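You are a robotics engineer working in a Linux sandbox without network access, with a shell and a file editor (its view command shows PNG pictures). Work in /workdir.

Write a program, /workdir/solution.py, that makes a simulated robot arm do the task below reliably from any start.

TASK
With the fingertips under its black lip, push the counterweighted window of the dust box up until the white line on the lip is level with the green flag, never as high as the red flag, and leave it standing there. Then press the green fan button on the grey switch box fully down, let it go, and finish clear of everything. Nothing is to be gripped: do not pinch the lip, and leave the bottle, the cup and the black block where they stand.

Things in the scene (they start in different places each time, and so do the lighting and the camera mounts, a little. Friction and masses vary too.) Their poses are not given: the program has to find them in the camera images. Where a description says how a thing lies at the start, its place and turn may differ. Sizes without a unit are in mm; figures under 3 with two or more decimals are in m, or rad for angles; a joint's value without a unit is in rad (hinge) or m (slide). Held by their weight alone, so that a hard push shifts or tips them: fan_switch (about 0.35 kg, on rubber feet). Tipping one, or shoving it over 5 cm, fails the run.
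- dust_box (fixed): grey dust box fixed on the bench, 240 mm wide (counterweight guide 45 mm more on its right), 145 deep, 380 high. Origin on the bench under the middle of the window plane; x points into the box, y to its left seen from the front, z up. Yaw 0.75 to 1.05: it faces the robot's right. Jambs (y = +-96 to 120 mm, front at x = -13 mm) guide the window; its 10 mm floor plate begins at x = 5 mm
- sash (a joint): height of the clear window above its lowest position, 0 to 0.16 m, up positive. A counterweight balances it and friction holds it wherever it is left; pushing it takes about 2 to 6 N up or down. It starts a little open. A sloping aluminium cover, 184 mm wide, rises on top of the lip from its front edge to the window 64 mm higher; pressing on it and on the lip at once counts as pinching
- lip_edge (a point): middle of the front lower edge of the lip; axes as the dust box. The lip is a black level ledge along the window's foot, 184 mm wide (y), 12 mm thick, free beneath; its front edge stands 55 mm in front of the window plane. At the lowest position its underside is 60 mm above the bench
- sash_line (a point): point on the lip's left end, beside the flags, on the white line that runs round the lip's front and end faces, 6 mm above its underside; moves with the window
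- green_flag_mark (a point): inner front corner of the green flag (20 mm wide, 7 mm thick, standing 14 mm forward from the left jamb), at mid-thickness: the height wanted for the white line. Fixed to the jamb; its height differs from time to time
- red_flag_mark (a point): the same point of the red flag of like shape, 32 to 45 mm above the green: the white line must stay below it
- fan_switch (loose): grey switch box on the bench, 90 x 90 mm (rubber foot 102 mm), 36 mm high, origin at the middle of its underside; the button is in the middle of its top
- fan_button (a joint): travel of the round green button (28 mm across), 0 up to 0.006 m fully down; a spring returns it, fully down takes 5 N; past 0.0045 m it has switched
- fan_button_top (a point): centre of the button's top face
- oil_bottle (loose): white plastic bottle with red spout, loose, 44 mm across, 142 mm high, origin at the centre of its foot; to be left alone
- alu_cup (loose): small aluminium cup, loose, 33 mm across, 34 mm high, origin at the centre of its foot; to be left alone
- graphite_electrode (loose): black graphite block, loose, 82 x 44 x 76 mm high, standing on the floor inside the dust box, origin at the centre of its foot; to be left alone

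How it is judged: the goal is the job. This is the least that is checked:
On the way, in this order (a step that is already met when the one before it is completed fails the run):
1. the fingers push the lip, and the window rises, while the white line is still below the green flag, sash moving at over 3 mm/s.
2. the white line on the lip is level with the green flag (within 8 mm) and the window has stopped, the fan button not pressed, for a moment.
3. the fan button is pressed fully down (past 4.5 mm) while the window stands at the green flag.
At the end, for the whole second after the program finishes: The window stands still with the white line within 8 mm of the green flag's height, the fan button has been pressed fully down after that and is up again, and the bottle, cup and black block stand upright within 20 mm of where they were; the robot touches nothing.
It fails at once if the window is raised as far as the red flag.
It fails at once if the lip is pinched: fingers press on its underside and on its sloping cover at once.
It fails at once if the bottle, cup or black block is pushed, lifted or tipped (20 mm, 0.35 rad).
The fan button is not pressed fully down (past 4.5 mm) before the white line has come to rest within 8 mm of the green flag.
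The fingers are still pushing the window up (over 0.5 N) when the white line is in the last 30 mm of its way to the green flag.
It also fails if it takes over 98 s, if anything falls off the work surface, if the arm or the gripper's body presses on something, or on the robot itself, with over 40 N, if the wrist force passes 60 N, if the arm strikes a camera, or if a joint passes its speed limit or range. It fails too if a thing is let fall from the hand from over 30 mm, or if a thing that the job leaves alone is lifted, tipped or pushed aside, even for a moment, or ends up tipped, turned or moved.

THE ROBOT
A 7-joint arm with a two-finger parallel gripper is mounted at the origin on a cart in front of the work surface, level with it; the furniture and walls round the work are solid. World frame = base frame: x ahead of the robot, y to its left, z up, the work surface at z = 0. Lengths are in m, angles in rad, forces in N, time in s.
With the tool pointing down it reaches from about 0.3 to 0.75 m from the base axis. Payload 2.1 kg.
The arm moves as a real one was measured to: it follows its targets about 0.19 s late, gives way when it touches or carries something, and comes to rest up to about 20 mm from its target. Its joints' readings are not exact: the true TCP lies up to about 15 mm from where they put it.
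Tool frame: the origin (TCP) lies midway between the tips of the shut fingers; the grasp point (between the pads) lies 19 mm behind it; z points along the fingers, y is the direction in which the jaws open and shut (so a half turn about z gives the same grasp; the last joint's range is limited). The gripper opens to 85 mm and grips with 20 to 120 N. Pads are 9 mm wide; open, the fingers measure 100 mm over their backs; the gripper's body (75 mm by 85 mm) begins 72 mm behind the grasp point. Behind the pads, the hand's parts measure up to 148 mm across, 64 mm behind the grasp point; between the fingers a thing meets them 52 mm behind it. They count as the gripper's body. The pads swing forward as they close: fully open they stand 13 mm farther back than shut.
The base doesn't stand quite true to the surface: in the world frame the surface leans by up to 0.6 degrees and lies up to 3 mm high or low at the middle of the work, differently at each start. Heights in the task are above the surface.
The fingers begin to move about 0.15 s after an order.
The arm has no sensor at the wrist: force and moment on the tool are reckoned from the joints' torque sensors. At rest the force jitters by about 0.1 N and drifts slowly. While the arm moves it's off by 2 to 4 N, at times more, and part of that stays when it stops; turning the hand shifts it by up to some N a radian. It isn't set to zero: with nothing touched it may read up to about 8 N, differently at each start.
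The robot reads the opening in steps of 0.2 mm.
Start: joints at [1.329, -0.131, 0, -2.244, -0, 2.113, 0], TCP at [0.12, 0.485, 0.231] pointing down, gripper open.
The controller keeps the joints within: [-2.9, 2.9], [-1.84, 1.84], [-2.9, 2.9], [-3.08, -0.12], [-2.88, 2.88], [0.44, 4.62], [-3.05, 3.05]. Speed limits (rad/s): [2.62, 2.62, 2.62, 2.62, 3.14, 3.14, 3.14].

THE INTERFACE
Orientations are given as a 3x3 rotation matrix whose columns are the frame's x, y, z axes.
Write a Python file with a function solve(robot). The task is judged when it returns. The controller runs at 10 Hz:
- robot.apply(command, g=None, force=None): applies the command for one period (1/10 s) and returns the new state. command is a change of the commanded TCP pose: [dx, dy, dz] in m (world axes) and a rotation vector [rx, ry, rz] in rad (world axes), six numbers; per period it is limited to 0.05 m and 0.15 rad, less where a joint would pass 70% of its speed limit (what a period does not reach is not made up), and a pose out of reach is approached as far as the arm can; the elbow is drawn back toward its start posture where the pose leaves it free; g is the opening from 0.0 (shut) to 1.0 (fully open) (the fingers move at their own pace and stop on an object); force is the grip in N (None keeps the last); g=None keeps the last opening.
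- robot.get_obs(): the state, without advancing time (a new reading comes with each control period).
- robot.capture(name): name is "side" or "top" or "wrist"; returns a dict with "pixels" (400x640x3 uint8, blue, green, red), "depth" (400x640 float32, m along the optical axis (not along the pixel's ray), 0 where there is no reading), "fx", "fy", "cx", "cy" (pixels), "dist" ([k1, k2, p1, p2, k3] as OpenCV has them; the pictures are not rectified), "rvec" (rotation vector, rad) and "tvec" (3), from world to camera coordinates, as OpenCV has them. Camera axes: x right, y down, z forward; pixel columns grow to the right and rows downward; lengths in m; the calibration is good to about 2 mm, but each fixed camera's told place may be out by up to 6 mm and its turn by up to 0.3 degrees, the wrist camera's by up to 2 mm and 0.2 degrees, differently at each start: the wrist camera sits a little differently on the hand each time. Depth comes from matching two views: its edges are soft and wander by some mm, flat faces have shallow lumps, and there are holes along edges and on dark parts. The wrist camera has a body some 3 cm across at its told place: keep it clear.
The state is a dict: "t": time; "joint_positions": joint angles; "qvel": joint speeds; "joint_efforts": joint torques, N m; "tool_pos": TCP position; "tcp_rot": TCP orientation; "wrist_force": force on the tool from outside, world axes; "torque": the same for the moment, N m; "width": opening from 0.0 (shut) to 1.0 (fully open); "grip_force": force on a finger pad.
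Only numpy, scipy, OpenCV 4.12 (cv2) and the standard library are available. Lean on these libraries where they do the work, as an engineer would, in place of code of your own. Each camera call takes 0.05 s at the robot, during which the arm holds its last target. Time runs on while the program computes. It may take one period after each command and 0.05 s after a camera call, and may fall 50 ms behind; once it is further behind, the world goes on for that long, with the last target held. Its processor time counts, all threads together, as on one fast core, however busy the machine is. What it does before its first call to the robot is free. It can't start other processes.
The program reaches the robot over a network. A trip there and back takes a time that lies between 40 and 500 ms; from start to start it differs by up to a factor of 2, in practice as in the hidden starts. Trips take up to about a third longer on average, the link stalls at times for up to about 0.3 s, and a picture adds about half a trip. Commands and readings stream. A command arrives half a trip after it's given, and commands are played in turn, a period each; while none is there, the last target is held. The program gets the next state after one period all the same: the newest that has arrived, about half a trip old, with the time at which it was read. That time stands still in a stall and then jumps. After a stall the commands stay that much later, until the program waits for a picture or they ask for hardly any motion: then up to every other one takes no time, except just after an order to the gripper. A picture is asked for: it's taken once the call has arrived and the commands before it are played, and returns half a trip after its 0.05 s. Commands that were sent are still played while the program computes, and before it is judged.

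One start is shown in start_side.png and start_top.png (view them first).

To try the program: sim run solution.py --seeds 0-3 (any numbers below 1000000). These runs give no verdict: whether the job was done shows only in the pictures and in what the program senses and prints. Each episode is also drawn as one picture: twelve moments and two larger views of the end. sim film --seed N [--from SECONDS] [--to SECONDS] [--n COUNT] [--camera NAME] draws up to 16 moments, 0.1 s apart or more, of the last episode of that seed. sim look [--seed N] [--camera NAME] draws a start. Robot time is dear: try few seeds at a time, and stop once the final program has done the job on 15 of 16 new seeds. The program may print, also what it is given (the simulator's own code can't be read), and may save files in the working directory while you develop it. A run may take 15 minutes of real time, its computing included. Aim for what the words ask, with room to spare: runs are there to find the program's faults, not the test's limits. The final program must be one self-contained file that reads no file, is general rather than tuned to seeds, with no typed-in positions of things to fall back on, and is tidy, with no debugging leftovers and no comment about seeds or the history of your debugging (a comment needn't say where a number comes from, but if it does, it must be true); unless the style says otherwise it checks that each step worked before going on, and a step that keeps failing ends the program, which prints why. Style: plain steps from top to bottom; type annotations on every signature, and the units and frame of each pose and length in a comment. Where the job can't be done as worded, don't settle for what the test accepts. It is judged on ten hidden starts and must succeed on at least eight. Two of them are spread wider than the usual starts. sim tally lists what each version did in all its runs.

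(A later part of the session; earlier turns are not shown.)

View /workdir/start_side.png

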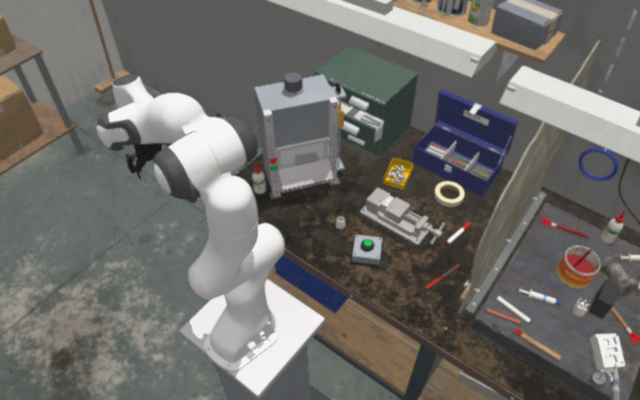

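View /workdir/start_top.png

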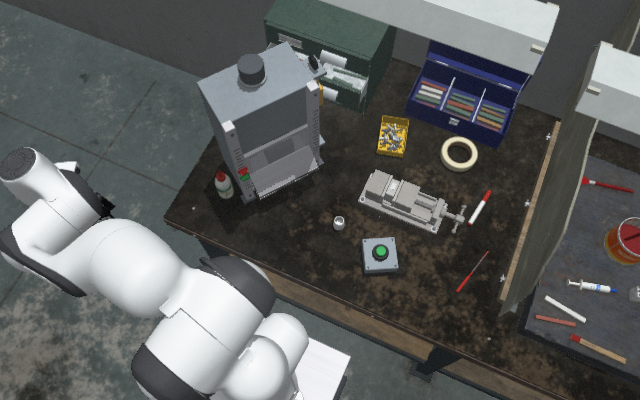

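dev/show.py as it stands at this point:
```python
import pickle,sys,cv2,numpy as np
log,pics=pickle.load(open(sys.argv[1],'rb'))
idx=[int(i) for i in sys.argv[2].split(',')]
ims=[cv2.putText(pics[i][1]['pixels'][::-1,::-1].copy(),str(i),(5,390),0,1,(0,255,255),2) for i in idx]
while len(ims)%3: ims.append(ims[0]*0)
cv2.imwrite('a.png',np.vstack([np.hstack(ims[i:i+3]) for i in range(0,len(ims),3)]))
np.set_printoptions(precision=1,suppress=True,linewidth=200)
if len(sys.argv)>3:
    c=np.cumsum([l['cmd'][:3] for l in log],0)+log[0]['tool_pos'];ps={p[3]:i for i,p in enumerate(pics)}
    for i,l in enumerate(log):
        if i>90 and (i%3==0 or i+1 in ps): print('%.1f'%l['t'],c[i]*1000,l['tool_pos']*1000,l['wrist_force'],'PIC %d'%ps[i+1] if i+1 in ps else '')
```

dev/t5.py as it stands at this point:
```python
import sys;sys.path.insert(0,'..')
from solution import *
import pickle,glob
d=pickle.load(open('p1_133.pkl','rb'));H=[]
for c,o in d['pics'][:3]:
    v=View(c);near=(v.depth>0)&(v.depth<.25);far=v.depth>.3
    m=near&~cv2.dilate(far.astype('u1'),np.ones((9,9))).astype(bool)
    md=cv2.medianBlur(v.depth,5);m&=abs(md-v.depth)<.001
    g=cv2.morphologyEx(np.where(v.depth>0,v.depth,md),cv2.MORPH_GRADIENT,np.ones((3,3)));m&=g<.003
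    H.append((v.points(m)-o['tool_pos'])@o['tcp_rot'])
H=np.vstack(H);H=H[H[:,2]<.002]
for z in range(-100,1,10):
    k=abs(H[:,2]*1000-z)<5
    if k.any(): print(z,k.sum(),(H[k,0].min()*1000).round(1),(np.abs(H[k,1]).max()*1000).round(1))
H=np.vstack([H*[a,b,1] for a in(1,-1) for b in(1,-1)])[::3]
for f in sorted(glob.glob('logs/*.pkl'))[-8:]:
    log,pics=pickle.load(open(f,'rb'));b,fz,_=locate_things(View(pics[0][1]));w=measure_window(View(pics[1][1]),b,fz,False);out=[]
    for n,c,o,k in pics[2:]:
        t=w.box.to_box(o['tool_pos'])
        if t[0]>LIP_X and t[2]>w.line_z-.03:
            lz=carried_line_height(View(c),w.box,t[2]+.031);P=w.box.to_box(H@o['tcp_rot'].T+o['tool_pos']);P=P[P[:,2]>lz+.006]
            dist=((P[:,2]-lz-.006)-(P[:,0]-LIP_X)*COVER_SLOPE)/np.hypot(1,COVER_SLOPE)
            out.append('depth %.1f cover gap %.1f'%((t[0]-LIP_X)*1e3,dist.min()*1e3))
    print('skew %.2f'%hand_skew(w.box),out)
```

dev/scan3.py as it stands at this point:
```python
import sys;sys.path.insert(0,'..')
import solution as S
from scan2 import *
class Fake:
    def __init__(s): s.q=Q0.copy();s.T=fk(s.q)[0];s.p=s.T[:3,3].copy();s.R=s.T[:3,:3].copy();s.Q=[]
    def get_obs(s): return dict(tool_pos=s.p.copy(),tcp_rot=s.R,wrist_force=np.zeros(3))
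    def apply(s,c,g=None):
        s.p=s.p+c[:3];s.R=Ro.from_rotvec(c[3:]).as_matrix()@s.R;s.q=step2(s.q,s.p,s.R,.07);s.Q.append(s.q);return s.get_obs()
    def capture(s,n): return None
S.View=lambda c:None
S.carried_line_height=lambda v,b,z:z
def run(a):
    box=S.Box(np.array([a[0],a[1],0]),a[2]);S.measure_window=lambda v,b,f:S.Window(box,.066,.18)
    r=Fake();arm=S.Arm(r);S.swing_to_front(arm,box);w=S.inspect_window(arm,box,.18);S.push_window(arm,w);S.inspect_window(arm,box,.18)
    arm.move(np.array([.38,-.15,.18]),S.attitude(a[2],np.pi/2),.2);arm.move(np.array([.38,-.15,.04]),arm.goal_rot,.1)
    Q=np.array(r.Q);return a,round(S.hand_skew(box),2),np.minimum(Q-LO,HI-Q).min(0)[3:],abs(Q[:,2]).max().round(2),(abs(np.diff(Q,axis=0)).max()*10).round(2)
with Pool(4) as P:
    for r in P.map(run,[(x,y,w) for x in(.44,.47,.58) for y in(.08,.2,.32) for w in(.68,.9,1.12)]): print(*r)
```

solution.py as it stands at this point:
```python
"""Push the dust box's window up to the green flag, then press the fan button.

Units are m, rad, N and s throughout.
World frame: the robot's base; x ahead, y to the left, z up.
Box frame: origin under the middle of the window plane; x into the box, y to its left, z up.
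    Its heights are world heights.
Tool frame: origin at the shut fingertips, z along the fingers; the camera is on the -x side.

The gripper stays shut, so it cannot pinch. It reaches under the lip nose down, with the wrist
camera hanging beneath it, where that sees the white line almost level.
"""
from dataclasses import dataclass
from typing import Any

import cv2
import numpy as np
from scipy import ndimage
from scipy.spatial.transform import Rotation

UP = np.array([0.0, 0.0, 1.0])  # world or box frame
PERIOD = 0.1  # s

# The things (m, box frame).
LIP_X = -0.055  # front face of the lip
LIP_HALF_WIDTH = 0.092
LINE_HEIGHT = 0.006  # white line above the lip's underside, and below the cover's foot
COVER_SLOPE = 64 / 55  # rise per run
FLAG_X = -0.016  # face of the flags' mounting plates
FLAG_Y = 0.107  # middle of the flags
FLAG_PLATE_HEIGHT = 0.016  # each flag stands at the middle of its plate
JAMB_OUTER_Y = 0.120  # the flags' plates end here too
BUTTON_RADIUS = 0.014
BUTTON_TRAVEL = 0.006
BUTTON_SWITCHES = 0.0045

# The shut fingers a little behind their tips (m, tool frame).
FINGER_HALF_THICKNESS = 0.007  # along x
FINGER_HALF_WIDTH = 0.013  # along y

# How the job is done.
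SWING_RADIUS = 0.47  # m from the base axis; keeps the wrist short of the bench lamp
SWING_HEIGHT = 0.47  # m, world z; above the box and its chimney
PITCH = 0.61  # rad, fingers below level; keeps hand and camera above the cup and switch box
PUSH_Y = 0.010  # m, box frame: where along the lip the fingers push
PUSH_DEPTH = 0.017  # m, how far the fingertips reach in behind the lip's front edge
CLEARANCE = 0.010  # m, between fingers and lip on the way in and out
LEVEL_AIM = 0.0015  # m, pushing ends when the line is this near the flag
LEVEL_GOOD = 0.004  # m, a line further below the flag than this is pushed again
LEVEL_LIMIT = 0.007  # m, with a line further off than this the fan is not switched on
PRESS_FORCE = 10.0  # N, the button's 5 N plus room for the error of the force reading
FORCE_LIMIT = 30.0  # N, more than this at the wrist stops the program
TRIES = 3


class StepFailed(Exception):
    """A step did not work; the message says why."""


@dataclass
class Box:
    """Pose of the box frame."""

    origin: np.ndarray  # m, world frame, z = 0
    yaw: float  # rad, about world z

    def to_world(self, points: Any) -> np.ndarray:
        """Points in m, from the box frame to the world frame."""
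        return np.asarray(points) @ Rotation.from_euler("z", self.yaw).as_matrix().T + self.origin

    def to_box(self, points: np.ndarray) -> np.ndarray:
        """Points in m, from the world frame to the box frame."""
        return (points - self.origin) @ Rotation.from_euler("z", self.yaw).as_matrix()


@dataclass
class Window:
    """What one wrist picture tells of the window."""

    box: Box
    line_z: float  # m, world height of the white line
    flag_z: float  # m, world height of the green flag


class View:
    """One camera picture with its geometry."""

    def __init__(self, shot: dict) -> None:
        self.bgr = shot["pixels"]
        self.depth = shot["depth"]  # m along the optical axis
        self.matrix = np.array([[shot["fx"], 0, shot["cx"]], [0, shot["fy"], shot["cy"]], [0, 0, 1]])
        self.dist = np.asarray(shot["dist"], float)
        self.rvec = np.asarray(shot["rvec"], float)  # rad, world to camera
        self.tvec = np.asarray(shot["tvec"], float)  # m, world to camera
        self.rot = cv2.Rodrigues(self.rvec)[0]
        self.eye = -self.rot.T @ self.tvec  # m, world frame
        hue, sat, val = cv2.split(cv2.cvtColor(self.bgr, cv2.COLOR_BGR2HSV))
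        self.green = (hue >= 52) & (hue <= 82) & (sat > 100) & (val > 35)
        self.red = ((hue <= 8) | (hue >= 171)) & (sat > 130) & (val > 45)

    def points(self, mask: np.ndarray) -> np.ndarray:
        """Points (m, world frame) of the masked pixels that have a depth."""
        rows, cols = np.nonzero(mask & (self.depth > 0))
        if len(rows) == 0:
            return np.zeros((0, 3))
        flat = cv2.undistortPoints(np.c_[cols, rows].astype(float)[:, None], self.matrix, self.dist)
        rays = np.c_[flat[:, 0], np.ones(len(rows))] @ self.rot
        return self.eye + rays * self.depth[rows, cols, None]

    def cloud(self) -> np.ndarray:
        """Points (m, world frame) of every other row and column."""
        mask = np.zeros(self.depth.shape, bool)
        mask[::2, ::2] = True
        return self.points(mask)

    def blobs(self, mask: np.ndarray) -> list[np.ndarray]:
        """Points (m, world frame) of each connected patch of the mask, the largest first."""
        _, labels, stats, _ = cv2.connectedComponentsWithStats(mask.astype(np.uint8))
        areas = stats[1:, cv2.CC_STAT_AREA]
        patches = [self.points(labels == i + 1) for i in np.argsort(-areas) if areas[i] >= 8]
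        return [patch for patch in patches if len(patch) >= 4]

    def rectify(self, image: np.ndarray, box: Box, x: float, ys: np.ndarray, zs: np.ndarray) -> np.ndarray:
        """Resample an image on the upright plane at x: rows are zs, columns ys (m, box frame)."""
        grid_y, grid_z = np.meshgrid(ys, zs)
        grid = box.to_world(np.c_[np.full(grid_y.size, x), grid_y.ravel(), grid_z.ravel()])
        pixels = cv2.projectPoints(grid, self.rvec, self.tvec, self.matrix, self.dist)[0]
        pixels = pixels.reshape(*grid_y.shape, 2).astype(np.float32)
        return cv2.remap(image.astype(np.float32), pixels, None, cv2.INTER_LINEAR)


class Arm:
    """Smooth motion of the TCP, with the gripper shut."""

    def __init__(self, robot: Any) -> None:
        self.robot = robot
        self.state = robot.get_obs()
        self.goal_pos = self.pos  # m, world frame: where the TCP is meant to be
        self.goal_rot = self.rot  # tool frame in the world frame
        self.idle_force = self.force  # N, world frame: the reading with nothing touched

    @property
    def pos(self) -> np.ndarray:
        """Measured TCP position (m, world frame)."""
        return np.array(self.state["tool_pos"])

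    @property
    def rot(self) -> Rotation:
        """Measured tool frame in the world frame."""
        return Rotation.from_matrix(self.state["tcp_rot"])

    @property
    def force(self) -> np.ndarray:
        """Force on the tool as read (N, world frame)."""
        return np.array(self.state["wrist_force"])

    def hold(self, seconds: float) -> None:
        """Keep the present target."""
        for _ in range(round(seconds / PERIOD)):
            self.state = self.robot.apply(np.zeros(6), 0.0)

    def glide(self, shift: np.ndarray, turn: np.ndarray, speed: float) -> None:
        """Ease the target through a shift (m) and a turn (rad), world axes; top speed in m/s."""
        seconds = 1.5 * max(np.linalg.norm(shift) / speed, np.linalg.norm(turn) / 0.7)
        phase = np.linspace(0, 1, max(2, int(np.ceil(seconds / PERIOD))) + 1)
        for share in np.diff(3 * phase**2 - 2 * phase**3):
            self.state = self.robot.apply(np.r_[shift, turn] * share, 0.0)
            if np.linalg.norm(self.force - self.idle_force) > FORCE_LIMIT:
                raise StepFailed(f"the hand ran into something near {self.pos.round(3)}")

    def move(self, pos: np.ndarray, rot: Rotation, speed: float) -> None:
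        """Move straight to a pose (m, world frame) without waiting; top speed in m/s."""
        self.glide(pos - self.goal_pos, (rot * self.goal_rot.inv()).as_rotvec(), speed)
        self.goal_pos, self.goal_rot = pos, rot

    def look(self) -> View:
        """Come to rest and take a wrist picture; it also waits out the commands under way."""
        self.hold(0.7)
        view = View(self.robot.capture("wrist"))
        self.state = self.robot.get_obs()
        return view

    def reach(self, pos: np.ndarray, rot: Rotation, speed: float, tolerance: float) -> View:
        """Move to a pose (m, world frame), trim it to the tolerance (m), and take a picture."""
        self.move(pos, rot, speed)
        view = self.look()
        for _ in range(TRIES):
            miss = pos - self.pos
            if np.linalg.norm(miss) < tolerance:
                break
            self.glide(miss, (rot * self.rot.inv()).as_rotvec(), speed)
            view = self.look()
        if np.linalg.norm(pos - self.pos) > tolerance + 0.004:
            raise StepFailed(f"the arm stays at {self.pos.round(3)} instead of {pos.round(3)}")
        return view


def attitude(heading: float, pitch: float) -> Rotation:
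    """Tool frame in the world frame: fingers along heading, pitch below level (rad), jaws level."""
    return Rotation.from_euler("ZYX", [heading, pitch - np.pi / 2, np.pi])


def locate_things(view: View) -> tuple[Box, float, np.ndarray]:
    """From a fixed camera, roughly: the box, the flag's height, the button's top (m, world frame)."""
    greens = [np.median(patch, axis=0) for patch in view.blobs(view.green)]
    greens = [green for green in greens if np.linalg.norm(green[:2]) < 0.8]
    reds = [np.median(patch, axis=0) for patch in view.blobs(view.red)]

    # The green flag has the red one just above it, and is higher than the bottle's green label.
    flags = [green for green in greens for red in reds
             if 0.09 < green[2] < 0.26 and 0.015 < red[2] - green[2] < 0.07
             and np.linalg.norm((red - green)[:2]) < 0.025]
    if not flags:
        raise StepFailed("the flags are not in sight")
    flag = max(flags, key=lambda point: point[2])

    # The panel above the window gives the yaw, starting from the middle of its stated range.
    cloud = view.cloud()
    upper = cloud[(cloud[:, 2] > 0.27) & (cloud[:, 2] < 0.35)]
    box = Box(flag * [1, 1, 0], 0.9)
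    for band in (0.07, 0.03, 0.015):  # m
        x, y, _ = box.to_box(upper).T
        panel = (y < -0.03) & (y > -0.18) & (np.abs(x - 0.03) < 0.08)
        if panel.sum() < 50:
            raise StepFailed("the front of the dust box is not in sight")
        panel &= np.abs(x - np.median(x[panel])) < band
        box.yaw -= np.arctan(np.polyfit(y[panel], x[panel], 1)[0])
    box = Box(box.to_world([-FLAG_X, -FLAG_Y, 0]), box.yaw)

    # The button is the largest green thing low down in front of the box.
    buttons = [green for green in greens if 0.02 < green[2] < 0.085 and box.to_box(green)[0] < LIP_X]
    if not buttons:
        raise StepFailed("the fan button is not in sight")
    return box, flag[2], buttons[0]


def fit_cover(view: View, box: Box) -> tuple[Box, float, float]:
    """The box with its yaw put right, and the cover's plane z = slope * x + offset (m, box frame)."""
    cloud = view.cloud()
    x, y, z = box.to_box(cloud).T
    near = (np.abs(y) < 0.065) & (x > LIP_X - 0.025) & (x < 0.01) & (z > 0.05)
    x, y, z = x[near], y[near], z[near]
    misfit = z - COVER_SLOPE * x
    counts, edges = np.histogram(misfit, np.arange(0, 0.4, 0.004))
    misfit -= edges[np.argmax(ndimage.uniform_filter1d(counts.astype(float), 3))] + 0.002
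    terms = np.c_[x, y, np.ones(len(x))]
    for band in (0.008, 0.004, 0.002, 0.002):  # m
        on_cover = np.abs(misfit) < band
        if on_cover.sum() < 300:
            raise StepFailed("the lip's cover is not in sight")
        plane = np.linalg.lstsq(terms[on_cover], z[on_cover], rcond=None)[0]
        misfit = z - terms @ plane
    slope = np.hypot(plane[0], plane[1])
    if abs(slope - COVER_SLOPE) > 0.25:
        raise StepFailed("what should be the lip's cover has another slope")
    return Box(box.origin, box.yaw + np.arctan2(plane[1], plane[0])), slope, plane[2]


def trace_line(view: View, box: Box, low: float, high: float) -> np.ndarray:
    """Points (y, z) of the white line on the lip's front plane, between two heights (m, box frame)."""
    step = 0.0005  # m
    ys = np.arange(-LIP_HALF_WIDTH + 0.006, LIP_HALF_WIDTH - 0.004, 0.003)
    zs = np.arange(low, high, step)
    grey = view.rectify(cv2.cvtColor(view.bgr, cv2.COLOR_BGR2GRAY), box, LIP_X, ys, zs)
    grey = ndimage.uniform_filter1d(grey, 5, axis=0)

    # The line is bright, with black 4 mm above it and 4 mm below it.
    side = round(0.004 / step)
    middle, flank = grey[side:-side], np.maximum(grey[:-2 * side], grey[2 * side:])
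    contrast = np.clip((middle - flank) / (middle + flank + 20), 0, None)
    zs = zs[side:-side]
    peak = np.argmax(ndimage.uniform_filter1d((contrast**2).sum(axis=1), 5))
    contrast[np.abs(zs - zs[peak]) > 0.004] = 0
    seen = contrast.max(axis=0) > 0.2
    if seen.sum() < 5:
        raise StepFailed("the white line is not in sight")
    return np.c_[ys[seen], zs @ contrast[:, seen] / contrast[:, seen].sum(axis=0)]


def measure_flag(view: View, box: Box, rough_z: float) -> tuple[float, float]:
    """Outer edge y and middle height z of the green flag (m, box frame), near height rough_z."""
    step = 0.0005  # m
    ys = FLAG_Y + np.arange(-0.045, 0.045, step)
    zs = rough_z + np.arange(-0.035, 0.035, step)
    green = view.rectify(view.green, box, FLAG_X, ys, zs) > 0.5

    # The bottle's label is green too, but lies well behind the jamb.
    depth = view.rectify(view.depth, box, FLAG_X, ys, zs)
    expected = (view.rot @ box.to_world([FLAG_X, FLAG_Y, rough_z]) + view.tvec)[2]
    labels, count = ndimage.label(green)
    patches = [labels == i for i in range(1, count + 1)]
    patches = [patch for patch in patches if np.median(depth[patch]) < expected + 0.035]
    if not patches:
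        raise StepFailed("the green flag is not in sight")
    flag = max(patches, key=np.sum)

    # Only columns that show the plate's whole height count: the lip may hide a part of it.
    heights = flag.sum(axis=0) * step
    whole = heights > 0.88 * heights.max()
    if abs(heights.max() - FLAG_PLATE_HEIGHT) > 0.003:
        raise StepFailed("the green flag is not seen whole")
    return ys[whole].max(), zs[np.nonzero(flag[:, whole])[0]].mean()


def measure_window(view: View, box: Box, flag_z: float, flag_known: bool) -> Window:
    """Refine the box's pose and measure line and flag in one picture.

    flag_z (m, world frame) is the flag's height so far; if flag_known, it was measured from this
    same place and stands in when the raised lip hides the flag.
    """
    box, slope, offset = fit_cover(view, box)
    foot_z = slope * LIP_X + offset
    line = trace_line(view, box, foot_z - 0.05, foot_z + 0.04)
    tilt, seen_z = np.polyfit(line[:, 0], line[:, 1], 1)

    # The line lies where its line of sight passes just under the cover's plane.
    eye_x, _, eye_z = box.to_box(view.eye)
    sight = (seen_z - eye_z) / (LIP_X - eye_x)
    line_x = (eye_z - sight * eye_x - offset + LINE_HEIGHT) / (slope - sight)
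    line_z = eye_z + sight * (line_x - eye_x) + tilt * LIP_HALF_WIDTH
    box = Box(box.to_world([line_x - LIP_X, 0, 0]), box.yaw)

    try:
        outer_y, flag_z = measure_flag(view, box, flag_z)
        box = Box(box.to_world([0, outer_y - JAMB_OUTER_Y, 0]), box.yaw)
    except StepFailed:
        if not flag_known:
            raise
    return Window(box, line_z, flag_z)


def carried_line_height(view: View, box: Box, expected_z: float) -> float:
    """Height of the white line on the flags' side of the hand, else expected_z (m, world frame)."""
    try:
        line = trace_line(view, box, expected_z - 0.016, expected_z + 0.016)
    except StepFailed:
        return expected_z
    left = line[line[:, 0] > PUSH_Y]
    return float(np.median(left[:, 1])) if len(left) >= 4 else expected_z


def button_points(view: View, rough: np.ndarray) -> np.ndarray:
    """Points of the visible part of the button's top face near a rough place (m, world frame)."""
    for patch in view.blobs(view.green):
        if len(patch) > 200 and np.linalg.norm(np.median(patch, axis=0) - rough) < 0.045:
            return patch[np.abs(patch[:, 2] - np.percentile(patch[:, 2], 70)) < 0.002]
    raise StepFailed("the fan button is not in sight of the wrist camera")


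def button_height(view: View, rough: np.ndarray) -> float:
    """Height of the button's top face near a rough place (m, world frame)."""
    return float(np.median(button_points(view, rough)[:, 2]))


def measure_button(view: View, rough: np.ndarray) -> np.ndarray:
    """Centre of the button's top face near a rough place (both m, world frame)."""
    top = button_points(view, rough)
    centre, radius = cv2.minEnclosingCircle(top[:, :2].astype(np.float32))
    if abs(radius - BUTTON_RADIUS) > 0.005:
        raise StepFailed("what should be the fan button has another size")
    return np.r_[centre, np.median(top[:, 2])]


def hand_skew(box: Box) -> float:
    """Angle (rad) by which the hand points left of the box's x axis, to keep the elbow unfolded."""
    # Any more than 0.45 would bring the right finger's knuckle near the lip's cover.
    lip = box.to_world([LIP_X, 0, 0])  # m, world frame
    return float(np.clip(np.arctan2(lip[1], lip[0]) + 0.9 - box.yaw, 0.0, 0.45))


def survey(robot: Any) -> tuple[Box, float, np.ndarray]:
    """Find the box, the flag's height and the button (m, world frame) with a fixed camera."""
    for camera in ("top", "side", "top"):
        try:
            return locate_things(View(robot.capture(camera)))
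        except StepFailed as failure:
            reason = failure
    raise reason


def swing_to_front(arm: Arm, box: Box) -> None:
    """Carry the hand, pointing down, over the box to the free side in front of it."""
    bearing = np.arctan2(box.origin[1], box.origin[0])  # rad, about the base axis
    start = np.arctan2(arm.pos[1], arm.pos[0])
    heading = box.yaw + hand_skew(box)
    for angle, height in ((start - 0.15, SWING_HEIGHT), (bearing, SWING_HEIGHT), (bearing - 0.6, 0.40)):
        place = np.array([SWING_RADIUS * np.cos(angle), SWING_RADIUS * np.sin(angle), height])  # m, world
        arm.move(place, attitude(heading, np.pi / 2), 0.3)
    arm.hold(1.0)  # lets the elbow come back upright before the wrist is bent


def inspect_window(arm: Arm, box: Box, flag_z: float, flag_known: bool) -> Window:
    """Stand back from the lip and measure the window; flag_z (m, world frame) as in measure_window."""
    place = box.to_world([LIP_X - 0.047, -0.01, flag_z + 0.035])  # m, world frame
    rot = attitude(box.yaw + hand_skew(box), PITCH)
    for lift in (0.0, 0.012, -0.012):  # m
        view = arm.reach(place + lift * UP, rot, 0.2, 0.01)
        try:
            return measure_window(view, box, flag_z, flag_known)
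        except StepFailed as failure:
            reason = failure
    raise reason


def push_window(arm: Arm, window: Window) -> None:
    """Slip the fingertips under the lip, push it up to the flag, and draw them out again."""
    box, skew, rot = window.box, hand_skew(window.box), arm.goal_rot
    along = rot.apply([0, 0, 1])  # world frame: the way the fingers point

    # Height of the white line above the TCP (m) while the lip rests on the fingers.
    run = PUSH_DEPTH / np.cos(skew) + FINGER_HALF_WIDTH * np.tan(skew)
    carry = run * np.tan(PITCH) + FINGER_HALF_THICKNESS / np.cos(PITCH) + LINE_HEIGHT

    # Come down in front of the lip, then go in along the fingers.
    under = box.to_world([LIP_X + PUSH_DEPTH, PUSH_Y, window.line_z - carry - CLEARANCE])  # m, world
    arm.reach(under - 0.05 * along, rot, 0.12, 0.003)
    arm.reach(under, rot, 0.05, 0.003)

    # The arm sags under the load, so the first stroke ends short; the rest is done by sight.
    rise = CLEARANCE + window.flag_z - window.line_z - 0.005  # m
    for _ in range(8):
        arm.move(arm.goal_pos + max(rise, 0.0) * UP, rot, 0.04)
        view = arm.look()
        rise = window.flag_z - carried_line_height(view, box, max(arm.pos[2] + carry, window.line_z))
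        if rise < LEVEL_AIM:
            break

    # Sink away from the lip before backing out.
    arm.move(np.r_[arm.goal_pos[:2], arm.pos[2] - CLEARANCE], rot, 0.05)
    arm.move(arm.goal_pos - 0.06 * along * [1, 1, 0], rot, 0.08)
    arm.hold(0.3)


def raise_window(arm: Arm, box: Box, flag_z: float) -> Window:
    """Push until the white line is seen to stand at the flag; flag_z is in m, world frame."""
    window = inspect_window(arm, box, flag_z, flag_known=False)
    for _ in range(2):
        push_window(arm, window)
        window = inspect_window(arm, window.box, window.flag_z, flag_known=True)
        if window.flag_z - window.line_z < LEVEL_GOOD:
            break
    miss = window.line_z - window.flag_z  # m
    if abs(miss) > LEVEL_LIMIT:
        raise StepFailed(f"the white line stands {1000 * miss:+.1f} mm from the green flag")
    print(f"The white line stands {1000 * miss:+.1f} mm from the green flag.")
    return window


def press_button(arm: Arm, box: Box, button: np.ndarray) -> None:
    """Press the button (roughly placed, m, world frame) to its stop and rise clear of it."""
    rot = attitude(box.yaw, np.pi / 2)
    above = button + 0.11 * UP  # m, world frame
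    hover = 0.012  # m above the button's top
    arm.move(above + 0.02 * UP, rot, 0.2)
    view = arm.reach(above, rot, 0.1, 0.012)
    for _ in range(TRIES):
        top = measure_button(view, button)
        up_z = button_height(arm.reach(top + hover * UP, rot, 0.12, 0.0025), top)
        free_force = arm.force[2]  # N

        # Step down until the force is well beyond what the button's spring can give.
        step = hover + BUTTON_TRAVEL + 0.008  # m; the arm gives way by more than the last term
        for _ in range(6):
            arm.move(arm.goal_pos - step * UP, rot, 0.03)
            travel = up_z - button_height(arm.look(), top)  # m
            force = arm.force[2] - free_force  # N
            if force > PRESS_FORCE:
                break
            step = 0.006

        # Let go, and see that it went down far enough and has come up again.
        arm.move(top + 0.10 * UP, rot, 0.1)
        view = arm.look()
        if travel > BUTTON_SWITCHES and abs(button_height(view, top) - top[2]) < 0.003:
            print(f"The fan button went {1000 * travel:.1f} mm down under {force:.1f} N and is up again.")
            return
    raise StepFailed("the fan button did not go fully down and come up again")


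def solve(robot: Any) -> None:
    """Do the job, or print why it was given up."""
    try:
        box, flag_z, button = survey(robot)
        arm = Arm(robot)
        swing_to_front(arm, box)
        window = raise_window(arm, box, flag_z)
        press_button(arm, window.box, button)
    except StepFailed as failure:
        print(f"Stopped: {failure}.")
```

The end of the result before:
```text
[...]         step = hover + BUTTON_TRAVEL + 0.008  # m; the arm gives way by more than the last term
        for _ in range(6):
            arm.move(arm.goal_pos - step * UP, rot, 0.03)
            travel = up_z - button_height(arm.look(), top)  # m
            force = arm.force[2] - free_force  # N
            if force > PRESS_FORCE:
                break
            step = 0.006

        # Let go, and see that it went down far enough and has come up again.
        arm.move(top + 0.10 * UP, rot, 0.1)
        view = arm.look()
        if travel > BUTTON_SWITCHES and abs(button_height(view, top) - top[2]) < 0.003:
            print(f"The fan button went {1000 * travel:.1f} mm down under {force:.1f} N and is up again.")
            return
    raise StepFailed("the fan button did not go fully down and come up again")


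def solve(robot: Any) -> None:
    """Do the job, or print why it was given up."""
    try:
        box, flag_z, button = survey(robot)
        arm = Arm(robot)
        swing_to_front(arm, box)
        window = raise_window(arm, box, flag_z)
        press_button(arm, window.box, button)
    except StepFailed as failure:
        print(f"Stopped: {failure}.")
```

```bash
cd /workdir/dev; python3 show.py logs/14126539.pkl 1,4,5,6,7,9,10,11,12 1 | awk '$1>24 && $1<39'; python3 - <<'E'
import pickle,numpy as np
log,pics=pickle.load(open('logs/14126539.pkl','rb'))
for l in log[60:400:12]: print('%.1f'%l['t'],l['joint_positions'].round(2))
E
cat ../solution.py - > probe2.py <<'E'
def solve(robot):
    try:
        b,f,t=locate_things(View(robot.capture('top')));print('BOX %.3f %.3f %.2f flag %.3f btn %.3f %.3f inbox %.3f %.3f'%(*b.origin[:2],b.yaw,f,*t[:2],*b.to_box(t)[:2]))
    except StepFailed as e: print('BOX fail',e)
E
sim run probe2.py --seeds 100-139 | grep BOX | sort
```

View /workdir/dev/a.png

```text
24.1 [370.6 176.1  89.8] [378.4 183.6  74.9] [-2.6  0.9 -3.4] 
24.4 [362.  169.4 136.7] [375.3 175.3  75.1] [-2.3  1.3 -2.7] 
24.7 [355.8 164.6 170.3] [374.6 175.4  76.4] [-3.2  0.7 -3.4] 
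25.0 [355.8 164.6 170.3] [369.6 172.9 112.2] [-0.5 -0.4 -5.2] 
25.3 [355.8 164.6 170.3] [364.8 168.2 165. ] [-2.4 -1.2 -4. ] 
25.3 [355.8 164.6 170.3] [364.8 168.2 165. ] [-2.4 -1.2 -4. ] PIC 7
26.2 [358.4 168.  161.6] [356.7 168.4 170.8] [-1.4 -0.3 -1.1] 
26.6 [367.5 179.5 132.4] [356.7 168.4 170.7] [-1.5 -0.3 -1.5] 
26.8 [372.9 186.4 114.8] [356.1 168.  168.7] [-0.9 -0.  -1.6] 
27.2 [372.9 186.4 114.8] [357.8 177.9 145.3] [-2.6 -0.8 -1.9] 
27.4 [372.9 186.4 114.8] [362.9 183.1 123.3] [-2.9 -0.3 -2.2] 
27.6 [372.9 186.4 114.8] [365.4 183.5 114.8] [-3.4 -0.9 -3.6] PIC 8
28.3 [373.7 188.3 113.5] [367.3 183.4 114.2] [-3.4 -1.2 -2.7] 
28.6 [376.9 196.3 107.4] [367.2 183.4 114.2] [-3.5 -1.1 -2.8] 
29.0 [381.3 207.3  99.1] [368.4 185.9 114.8] [-4.1 -2.6 -2.3] 
29.3 [385.5 217.8  91.2] [371.  194.6 111. ] [-3.2 -1.8 -2.1] 
29.5 [388.  224.   86.6] [374.1 201.6 105.1] [-3.  -1.9 -1.5] 
29.9 [388.2 224.4  86.2] [378.6 213.8  96.5] [-2.6 -1.2 -2.5] 
30.1 [388.2 224.4  86.2] [381.6 220.4  90.1] [-4.1 -1.2 -2.6] 
30.4 [388.2 224.4  86.2] [382.4 221.8  87.9] [-3.8 -1.5 -1.8] PIC 9
31.1 [388.5 223.6  84.5] [381.9 223.7  87.9] [-2.4 -1.3 -1.9] 
31.4 [388.8 222.8  82.7] [381.9 223.7  87.9] [-2.3 -1.3 -2.2] 
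31.7 [388.8 222.8  82.7] [381.9 223.8  87.7] [-1.9 -1.2 -1.9] 
31.9 [388.8 222.8  82.7] [382.2 223.4  86.1] [-2.  -1.3 -1.2] PIC 10
32.6 [388.8 222.8  83.9] [381.6 224.5  85.8] [-1.9 -1.4 -2. ] 
33.0 [388.8 222.8  92.8] [381.6 224.5  85.8] [-1.9 -1.4 -2.1] 
33.2 [388.8 222.8  94. ] [381.9 224.6  85.8] [-2.4 -1.6 -2.6] 
33.6 [388.8 222.8  94. ] [384.2 225.   87.1] [-2.4 -1.  -3.7] 
33.8 [388.8 222.8  94. ] [384.8 225.1  88.1] [-3.6 -0.6 -4. ] PIC 11
34.5 [388.8 222.8  92.7] [385.1 225.   88.5] [-2.9 -0.9 -3.5] 
34.7 [388.8 222.8  81.3] [385.1 225.   88.5] [-3.  -0.9 -3.6] 
35.1 [388.3 221.5  76.8] [385.1 224.9  88.5] [-3.  -0.2 -3.4] 
35.5 [382.3 206.8  76.8] [384.6 224.2  86.7] [-2.4 -0.4 -3.4] 
35.7 [374.4 187.1  76.8] [381.6 222.8  79.4] [-1.9  1.1 -2.3] 
36.0 [370.4 177.2  76.8] [384.  215.2  77.1] [-3.4  0.5 -2.6] 
36.3 [370.4 177.2  76.8] [380.1 194.1  70.3] [-2.8  1.1 -2.5] 
36.6 [364.4 172.3 112. ] [374.5 176.9  66.5] [-1.7  1.3 -2.5] 
37.0 [355.9 165.6 161.2] [373.8 176.3  67.4] [-2.2  0.1 -4.6] 
37.2 [355.  164.9 166.2] [371.5 175.5  74.1] [-2.6  0.1 -5.4] 
37.5 [355.  164.9 166.2] [368.2 169.3 137.4] [-2.1 -0.6 -3.7] 
37.8 [355.  164.9 166.2] [362.7 167.5 165. ] [-2.3 -0.  -5. ] PIC 12
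38.5 [355.3 163.6 166.2] [356.4 167.8 164.7] [-2.2  0.2 -2.9] 
38.8 [359.2 145.8 166.6] [356.4 167.8 164.7] [-2.2  0.2 -3. ] 
6.5 [ 0.3  -0.3  -0.31 -1.96 -0.09  1.66 -1.16]
7.8 [ 0.22 -0.56 -0.29 -2.58  0.31  2.14 -1.38]
8.9 [ 0.65 -0.66 -0.71 -3.07  1.15  2.62 -2.23]
10.9 [ 0.66 -0.48 -0.68 -3.03  1.47  2.55 -2.52]
12.8 [ 0.68 -0.02 -0.64 -2.87  1.76  2.3  -2.78]
14.6 [ 0.57 -0.   -0.53 -2.86  1.78  2.27 -2.8 ]
15.9 [ 0.55  0.14 -0.4  -2.79  1.94  2.23 -2.86]
17.8 [ 0.54  0.16 -0.37 -2.77  1.96  2.23 -2.86]
19.0 [ 0.48  0.04 -0.31 -2.79  1.9   2.29 -2.8 ]
20.8 [ 0.39 -0.01 -0.23 -2.81  1.87  2.31 -2.76]
22.6 [ 0.35 -0.06 -0.18 -2.82  1.84  2.33 -2.72]
23.8 [ 0.28 -0.03 -0.16 -2.83  1.82  2.32 -2.73]
25.0 [ 0.18 -0.19 -0.19 -2.9   1.58  2.29 -2.6 ]
26.8 [ 0.14 -0.47 -0.19 -3.    1.43  2.3  -2.4 ]
28.6 [ 0.2  -0.21 -0.17 -2.92  1.66  2.31 -2.62]
29.9 [ 0.25 -0.09 -0.11 -2.86  1.83  2.31 -2.71]
31.7 [ 0.25 -0.04 -0.08 -2.83  1.87  2.31 -2.73]
33.6 [ 0.25 -0.05 -0.06 -2.82  1.87  2.33 -2.73]
35.5 [ 0.24 -0.05 -0.06 -2.82  1.87  2.33 -2.73]
36.6 [ 0.15 -0.02 -0.1  -2.85  1.77  2.32 -2.76]
38.5 [ 0.09 -0.48 -0.1  -3.    1.44  2.31 -2.39]
39.7 [-0.   -0.5  -0.1  -2.97  1.22  2.33 -2.2 ]
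40.9 [-0.36 -0.38 -0.01 -2.69  0.43  2.34 -1.56]
42.1 [-0.47 -0.12  0.03 -2.43  0.02  2.32 -1.22]
44.0 [-0.47 -0.04  0.03 -2.43  0.02  2.39 -1.22]
45.8 [-0.47  0.11  0.03 -2.43  0.01  2.53 -1.21]
47.7 [-0.46  0.11  0.02 -2.43 -0.    2.53 -1.18]
50.3 [-0.46  0.1   0.02 -2.43 -0.    2.53 -1.18]
51.4 [-0.46  0.11  0.02 -2.43 -0.    2.54 -1.18]
    BOX 0.453 0.272 0.99 flag 0.135 btn 0.417 -0.221 inbox -0.431 -0.241
    BOX 0.456 0.173 0.90 flag 0.169 btn 0.384 -0.168 inbox -0.312 -0.156
    BOX 0.457 0.183 1.02 flag 0.161 btn 0.449 -0.124 inbox -0.266 -0.154
    BOX 0.458 0.190 0.94 flag 0.154 btn 0.458 -0.207 inbox -0.321 -0.233
    BOX 0.466 0.160 0.94 flag 0.176 btn 0.417 -0.262 inbox -0.370 -0.210
    BOX 0.469 0.140 0.79 flag 0.150 btn 0.446 -0.129 inbox -0.208 -0.173
    BOX 0.473 0.232 0.79 flag 0.165 btn 0.446 -0.160 inbox -0.297 -0.257
    BOX 0.473 0.242 0.90 flag 0.148 btn 0.457 -0.205 inbox -0.360 -0.267
    BOX 0.476 0.143 0.80 flag 0.156 btn 0.407 -0.240 inbox -0.323 -0.216
    BOX 0.479 0.246 0.88 flag 0.140 btn 0.413 -0.184 inbox -0.374 -0.221
    BOX 0.480 0.190 0.87 flag 0.128 btn 0.377 -0.181 inbox -0.351 -0.160
    BOX 0.485 0.234 0.69 flag 0.153 btn 0.424 -0.188 inbox -0.317 -0.286
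    BOX 0.487 0.126 0.80 flag 0.166 btn 0.394 -0.179 inbox -0.284 -0.146
    BOX 0.490 0.130 0.99 flag 0.149 btn 0.385 -0.177 inbox -0.314 -0.081
    BOX 0.491 0.234 0.86 flag 0.152 btn 0.434 -0.096 inbox -0.288 -0.171
    BOX 0.493 0.211 0.76 flag 0.155 btn 0.420 -0.064 inbox -0.243 -0.148
    BOX 0.493 0.234 0.95 flag 0.165 btn 0.387 -0.203 inbox -0.417 -0.170
    BOX 0.495 0.267 0.94 flag 0.151 btn 0.442 -0.177 inbox -0.391 -0.218
    BOX 0.499 0.272 0.87 flag 0.171 btn 0.393 -0.169 inbox -0.404 -0.205
    BOX 0.503 0.157 0.85 flag 0.170 btn 0.426 -0.153 inbox -0.283 -0.146
    BOX 0.503 0.239 0.99 flag 0.175 btn 0.461 -0.129 inbox -0.330 -0.167
    BOX 0.507 0.251 0.86 flag 0.147 btn 0.427 -0.115 inbox -0.329 -0.178
    BOX 0.509 0.176 0.85 flag 0.156 btn 0.459 -0.227 inbox -0.334 -0.230
    BOX 0.513 0.103 0.98 flag 0.176 btn 0.390 -0.175 inbox -0.299 -0.054
    BOX 0.513 0.130 0.98 flag 0.142 btn 0.413 -0.254 inbox -0.374 -0.132
    BOX 0.517 0.280 1.02 flag 0.151 btn 0.473 -0.208 inbox -0.438 -0.218
    BOX 0.520 0.164 1.02 flag 0.154 btn 0.418 -0.204 inbox -0.367 -0.108
    BOX 0.520 0.256 0.91 flag 0.134 btn 0.387 -0.199 inbox -0.440 -0.176
    BOX 0.523 0.120 0.86 flag 0.131 btn 0.442 -0.189 inbox -0.286 -0.141
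    BOX 0.524 0.232 0.85 flag 0.148 btn 0.406 -0.210 inbox -0.409 -0.205
    BOX 0.535 0.191 0.93 flag 0.164 btn 0.457 -0.024 inbox -0.219 -0.066
    BOX 0.537 0.129 0.77 flag 0.169 btn 0.464 -0.257 inbox -0.322 -0.225
    BOX 0.538 0.266 0.93 flag 0.156 btn 0.359 -0.204 inbox -0.484 -0.136
    BOX 0.539 0.196 0.89 flag 0.142 btn 0.363 -0.272 inbox -0.474 -0.160
    BOX 0.540 0.117 1.00 flag 0.154 btn 0.407 -0.164 inbox -0.308 -0.039
    BOX 0.540 0.266 0.85 flag 0.146 btn 0.449 -0.265 inbox -0.459 -0.283
    BOX 0.541 0.155 0.81 flag 0.168 btn 0.389 -0.234 inbox -0.388 -0.157
    BOX 0.542 0.186 0.98 flag 0.148 btn 0.403 -0.164 inbox -0.368 -0.081
    BOX 0.559 0.263 1.01 flag 0.163 btn 0.471 -0.240 inbox -0.474 -0.190
    BOX 0.564 0.269 1.04 flag 0.157 btn 0.385 -0.181 inbox -0.479 -0.073
```

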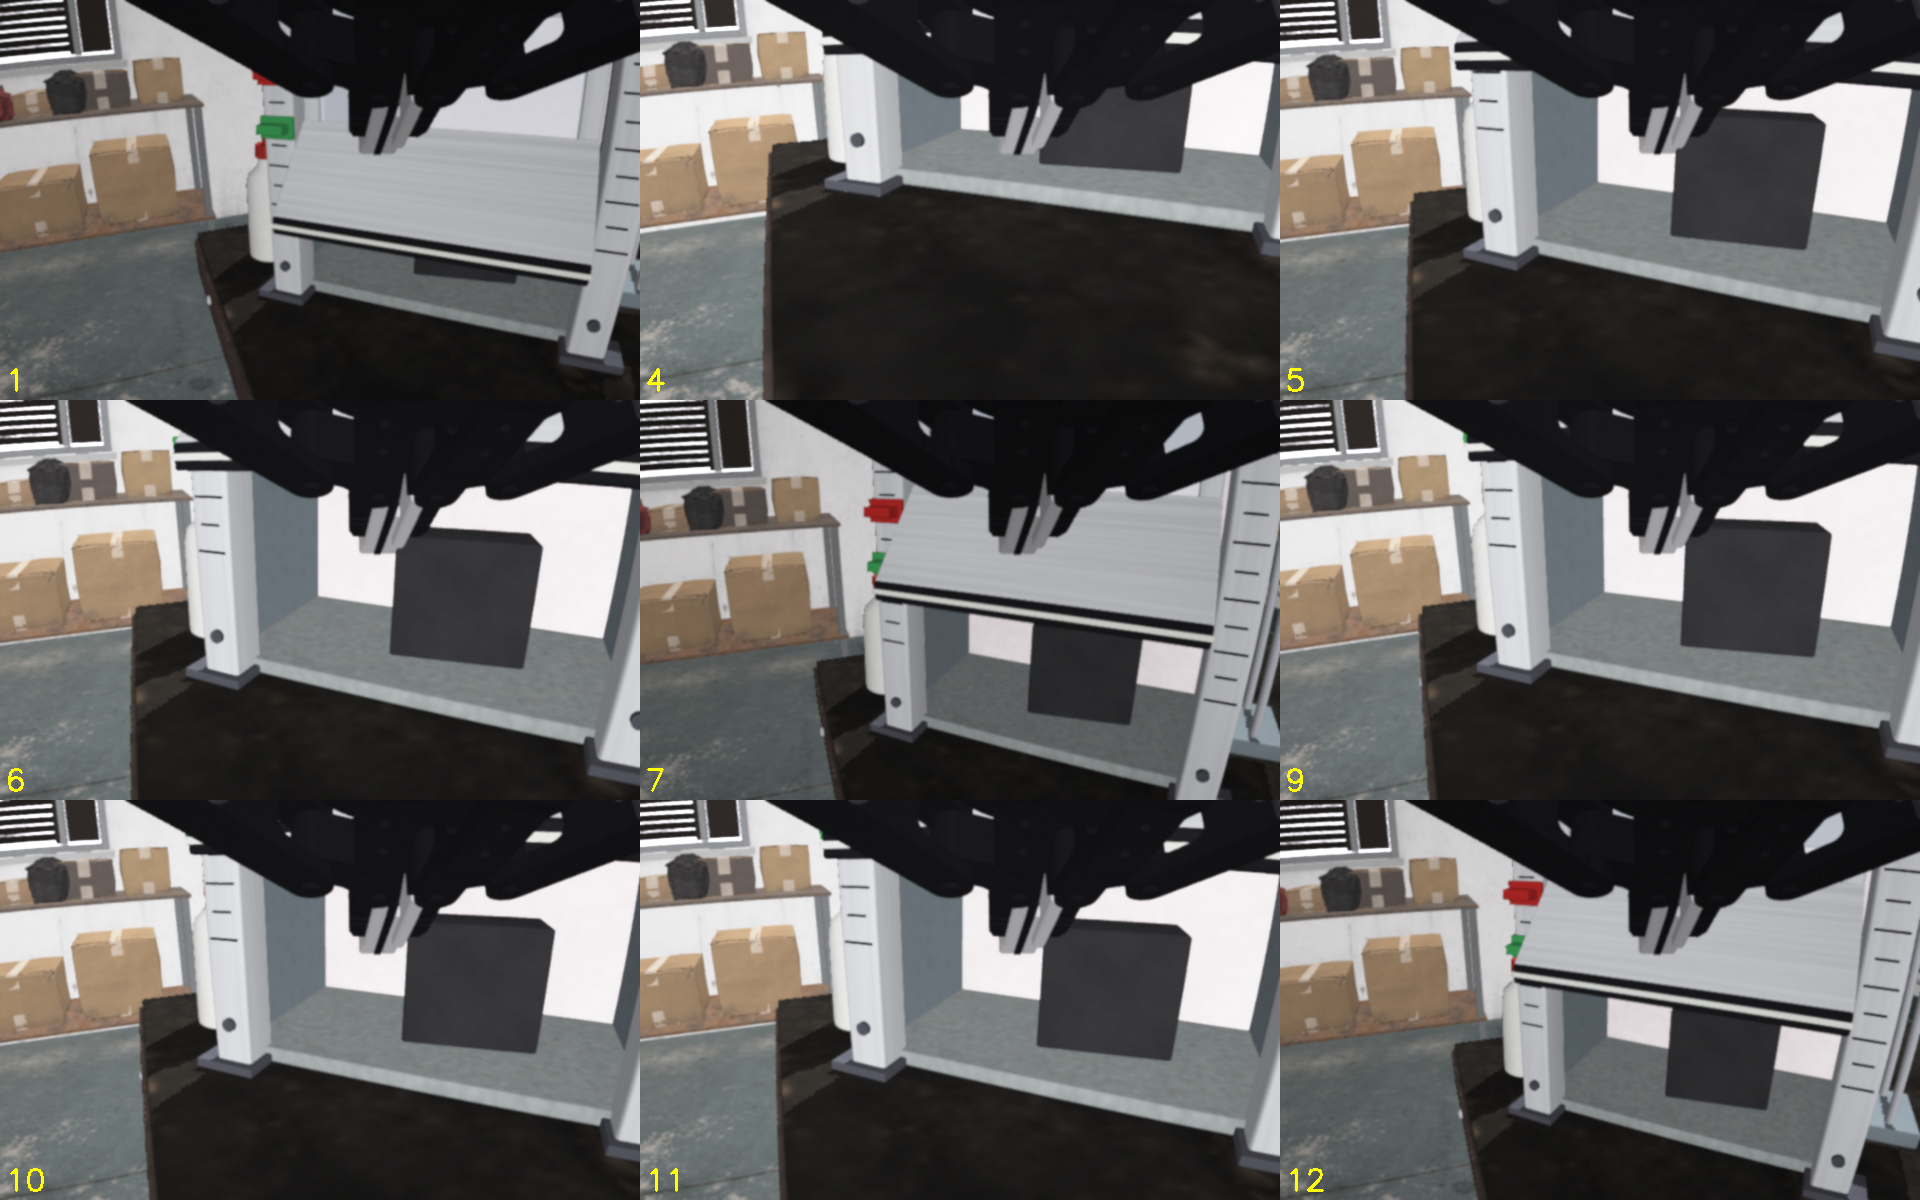

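```bash
cd /workdir; python3 - <<'E'
s=open('solution.py').read()
def rep(a,b):
    global s
    assert s.count(a)==1,a
    s=s.replace(a,b)
rep("SWING_HEIGHT = 0.47","SWING_HEIGHT = 0.49")
rep("PUSH_Y = 0.010  # m, box frame: where along the lip the fingers push\n","PUSH_SKEW = 0.45  # rad at most; more would bring the right finger's knuckle near the lip's cover\nVIEW_SKEW = 0.65  # rad at most, when only looking\n")
rep("left = line[line[:, 0] > PUSH_Y]","left = line[line[:, 0] > 0]")
rep("[LIP_X + PUSH_DEPTH, PUSH_Y, window","[LIP_X + PUSH_DEPTH, 0, window")
rep("expected_z - 0.016, expected_z + 0.016","expected_z - 0.011, expected_z + 0.010")
rep("carried_line_height(view, box, max(arm.pos[2] + carry, window.line_z))","carried_line_height(view, box, arm.pos[2] + carry)")
rep("ys = np.arange(-LIP_HALF_WIDTH + 0.006, LIP_HALF_WIDTH - 0.004, 0.003)","ys = np.arange(-LIP_HALF_WIDTH + 0.004, LIP_HALF_WIDTH - 0.003, 0.002)")
a=s.index("def hand_skew");b=s.index("def survey")
s=s[:a]+'''def hand_skew(box: Box, limit: float) -> float:
    """Angle (rad, up to limit) by which the hand points left of the box's x axis.

    A hand pointing straight out from the base would fold the elbow to its limit, so it points
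    across the line from the base to the lip: the more so, the nearer the lip is.
    """
    x, y, _ = box.to_world([LIP_X, 0, 0])  # m, world frame
    across = 0.9 + 2.5 * max(0.0, 0.48 - np.hypot(x, y))  # rad
    return float(np.clip(np.arctan2(y, x) + across - box.yaw, 0.0, limit))


'''+s[b:]
rep("heading = box.yaw + hand_skew(box)","heading = box.yaw + hand_skew(box, VIEW_SKEW)")
rep("attitude(box.yaw + hand_skew(box), PITCH)","attitude(box.yaw + hand_skew(box, VIEW_SKEW), PITCH)")
rep("((start - 0.15, SWING","((start, SWING")
rep("arm.hold(1.0)  #","arm.hold(1.5)  #")
rep("    box, skew, rot = window.box, hand_skew(window.box), arm.goal_rot\n","    box, skew = window.box, hand_skew(window.box, PUSH_SKEW)\n    rot = attitude(box.yaw + skew, PITCH)\n")
open('solution.py','w').write(s)
E
cd dev; sed -i 's/S.measure_window=lambda v,b,f:/S.measure_window=lambda v,b,f,k:/; s/inspect_window(arm,box,.18)/inspect_window(arm,box,.18,0)/g; s/hand_skew(box)/hand_skew(box,.65)/; s/for x in(.44,.47,.58) for y in(.08,.2,.32) for w in(.68,.9,1.12)/for x in(.40,.43,.46,.6) for y in(.08,.16,.24,.32) for w in(.72,1.08)/' scan3.py; OMP_NUM_THREADS=1 python3 scan3.py
cat > t6.py <<'E'
import sys;sys.path.insert(0,'..')
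from solution import *
import pickle,glob
for f in sorted(glob.glob('logs/*.pkl'))[1:]:
    log,pics=pickle.load(open(f,'rb'));top=View(pics[0][1]);b,fz,_=locate_things(top)
    P=b.to_box(top.cloud());ch=np.percentile(P[(abs(P[:,0]-.065)<.03)&(abs(P[:,1])<.03),2],95)
    for n,c,o,k in pics[1:4]:
        try: w=measure_window(View(c),b,fz,False);break
        except StepFailed: pass
    i=np.argmin([p[2]['tool_pos'][2] if p[0]=='wrist' and p[2]['tcp_rot'][2,2]>-.8 else 1 for p in pics]);v=View(pics[i][1]);P=w.box.to_box(v.cloud())
    tz=np.median(P[(P[:,0]<-.03)&(P[:,2]<.03)&(abs(P[:,1])<.1),2]);zmin=min(l['tool_pos'][2] for l in log if l['tcp_rot'][2,2]>-.8)
    cup=P[(P[:,0]<-.06)&(abs(P[:,2]-tz-.02)<.006)&(abs(P[:,1])<.15)]
    c2=[round((carried_line_height(View(c),w.box,o['tool_pos'][2]+.031)-o['tool_pos'][2])*1e3,1) for n,c,o,k in pics[2:] if o['tcp_rot'][2,2]>-.8 and w.box.to_box(o['tool_pos'])[0]>LIP_X]
    print('chimney %.3f line above bench %.0f tip min %.0f'%(ch,(w.line_z-tz)*1e3,(zmin-tz)*1e3),'cup',np.median(cup,0)[:2].round(3) if len(cup)>200 else None,c2)
E
python3 t6.py
```

```text
(0.4, 0.08, 0.72) 0.6 [0.22 1.44 0.98 0.14] 0.7 0.74
(0.4, 0.08, 1.08) 0.17 [0.32 1.55 0.98 0.19] 0.7 0.7
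(0.4, 0.16, 0.72) 0.65 [0.13 1.16 1.   0.11] 0.63 0.73
(0.4, 0.16, 1.08) 0.33 [0.34 1.5  1.   0.2 ] 0.63 0.7
(0.4, 0.24, 0.72) 0.65 [0.08 0.87 1.   0.1 ] 0.56 0.99
(0.4, 0.24, 1.08) 0.44 [0.33 1.4  1.   0.22] 0.57 0.7
(0.4, 0.32, 0.72) 0.65 [0.09 0.62 1.   0.11] 0.54 1.25
(0.4, 0.32, 1.08) 0.49 [0.33 1.21 1.   0.25] 0.52 0.8
(0.43, 0.08, 0.72) 0.51 [0.31 1.43 0.98 0.18] 0.71 0.71
(0.43, 0.08, 1.08) 0.08 [0.34 1.45 0.98 0.21] 0.71 0.7
(0.43, 0.16, 0.72) 0.65 [0.22 1.17 0.99 0.16] 0.64 0.72
(0.43, 0.16, 1.08) 0.24 [0.36 1.41 0.99 0.23] 0.64 0.7
(0.43, 0.24, 0.72) 0.65 [0.17 0.91 1.   0.15] 0.58 0.92
(0.43, 0.24, 1.08) 0.34 [0.35 1.31 1.   0.25] 0.58 0.79
(0.43, 0.32, 0.72) 0.65 [0.19 0.68 1.   0.15] 0.53 1.12
(0.43, 0.32, 1.08) 0.41 [0.36 1.2  1.   0.28] 0.54 0.89
(0.46, 0.08, 0.72) 0.43 [0.32 1.4  0.98 0.22] 0.71 0.71
(0.46, 0.08, 1.08) 0.0 [0.37 1.35 0.98 0.24] 0.71 0.78
(0.46, 0.16, 0.72) 0.58 [0.3  1.19 0.99 0.2 ] 0.64 0.71
(0.46, 0.16, 1.08) 0.15 [0.37 1.3  0.99 0.25] 0.64 0.81
(0.46, 0.24, 0.72) 0.65 [0.27 0.95 1.   0.19] 0.59 0.86
(0.46, 0.24, 1.08) 0.25 [0.37 1.22 1.   0.27] 0.59 0.9
(0.46, 0.32, 0.72) 0.65 [0.26 0.73 1.   0.2 ] 0.54 1.03
(0.46, 0.32, 1.08) 0.38 [0.38 1.21 1.   0.32] 0.55 0.96
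(0.6, 0.08, 0.72) 0.26 [0.38 1.22 0.97 0.4 ] 0.73 1.05
(0.6, 0.08, 1.08) 0.0 [0.38 1.38 0.97 0.46] 0.73 0.97
(0.6, 0.16, 0.72) 0.4 [0.38 1.23 0.99 0.42] 0.67 1.0
(0.6, 0.16, 1.08) 0.01 [0.38 1.23 0.99 0.44] 0.67 1.02
(0.6, 0.24, 0.72) 0.53 [0.38 1.14 1.   0.43] 0.62 0.97
(0.6, 0.24, 1.08) 0.14 [0.38 1.25 1.   0.47] 0.62 0.96
(0.6, 0.32, 0.72) 0.65 [0.38 0.99 1.   0.44] 0.58 0.9
(0.6, 0.32, 1.08) 0.26 [0.38 1.27 1.   0.53] 0.58 0.92
chimney 0.443 line above bench 77 tip min 35 cup None [np.float64(36.3), np.float64(31.0), np.float64(35.5), np.float64(35.5)]
chimney 0.429 line above bench 73 tip min 36 cup [-0.116  0.012] [np.float64(35.7), np.float64(27.3), np.float64(27.3)]
chimney 0.426 line above bench 74 tip min 36 cup [-0.131 -0.014] [np.float64(35.1), np.float64(31.0), np.float64(28.9), np.float64(29.1)]
chimney 0.439 line above bench 88 tip min 46 cup None [np.float64(34.2), np.float64(31.0), np.float64(34.4), np.float64(34.3)]
chimney 0.439 line above bench 87 tip min 45 cup None [np.float64(35.8), np.float64(31.0), np.float64(34.6), np.float64(34.7)]
chimney 0.430 line above bench 76 tip min 34 cup None [np.float64(31.0), np.float64(31.0), np.float64(32.1), np.float64(32.2)]
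chimney 0.432 line above bench 64 tip min 25 cup None [np.float64(35.7), np.float64(31.0), np.float64(31.6), np.float64(31.6)]
chimney 0.440 line above bench 72 tip min 29 cup None [np.float64(31.0), np.float64(31.0), np.float64(34.1), np.float64(34.3)]
chimney 0.439 line above bench 86 tip min 44 cup None [np.float64(35.8), np.float64(31.0), np.float64(33.6), np.float64(33.8)]
chimney 0.431 line above bench 79 tip min 37 cup None [np.float64(31.0), np.float64(31.0), np.float64(34.9), np.float64(35.1)]
chimney 0.434 line above bench 68 tip min 29 cup None [np.float64(35.8), np.float64(31.0), np.float64(31.3), np.float64(31.3)]
chimney 0.436 line above bench 64 tip min 26 cup [-0.079 -0.07 ] [np.float64(33.0), np.float64(36.8), np.float64(27.5), np.float64(27.2)]
chimney 0.422 line above bench 80 tip min 39 cup None [np.float64(31.0), np.float64(34.6), np.float64(34.6), np.float64(31.0), np.float64(31.0), np.float64(31.0)]
```

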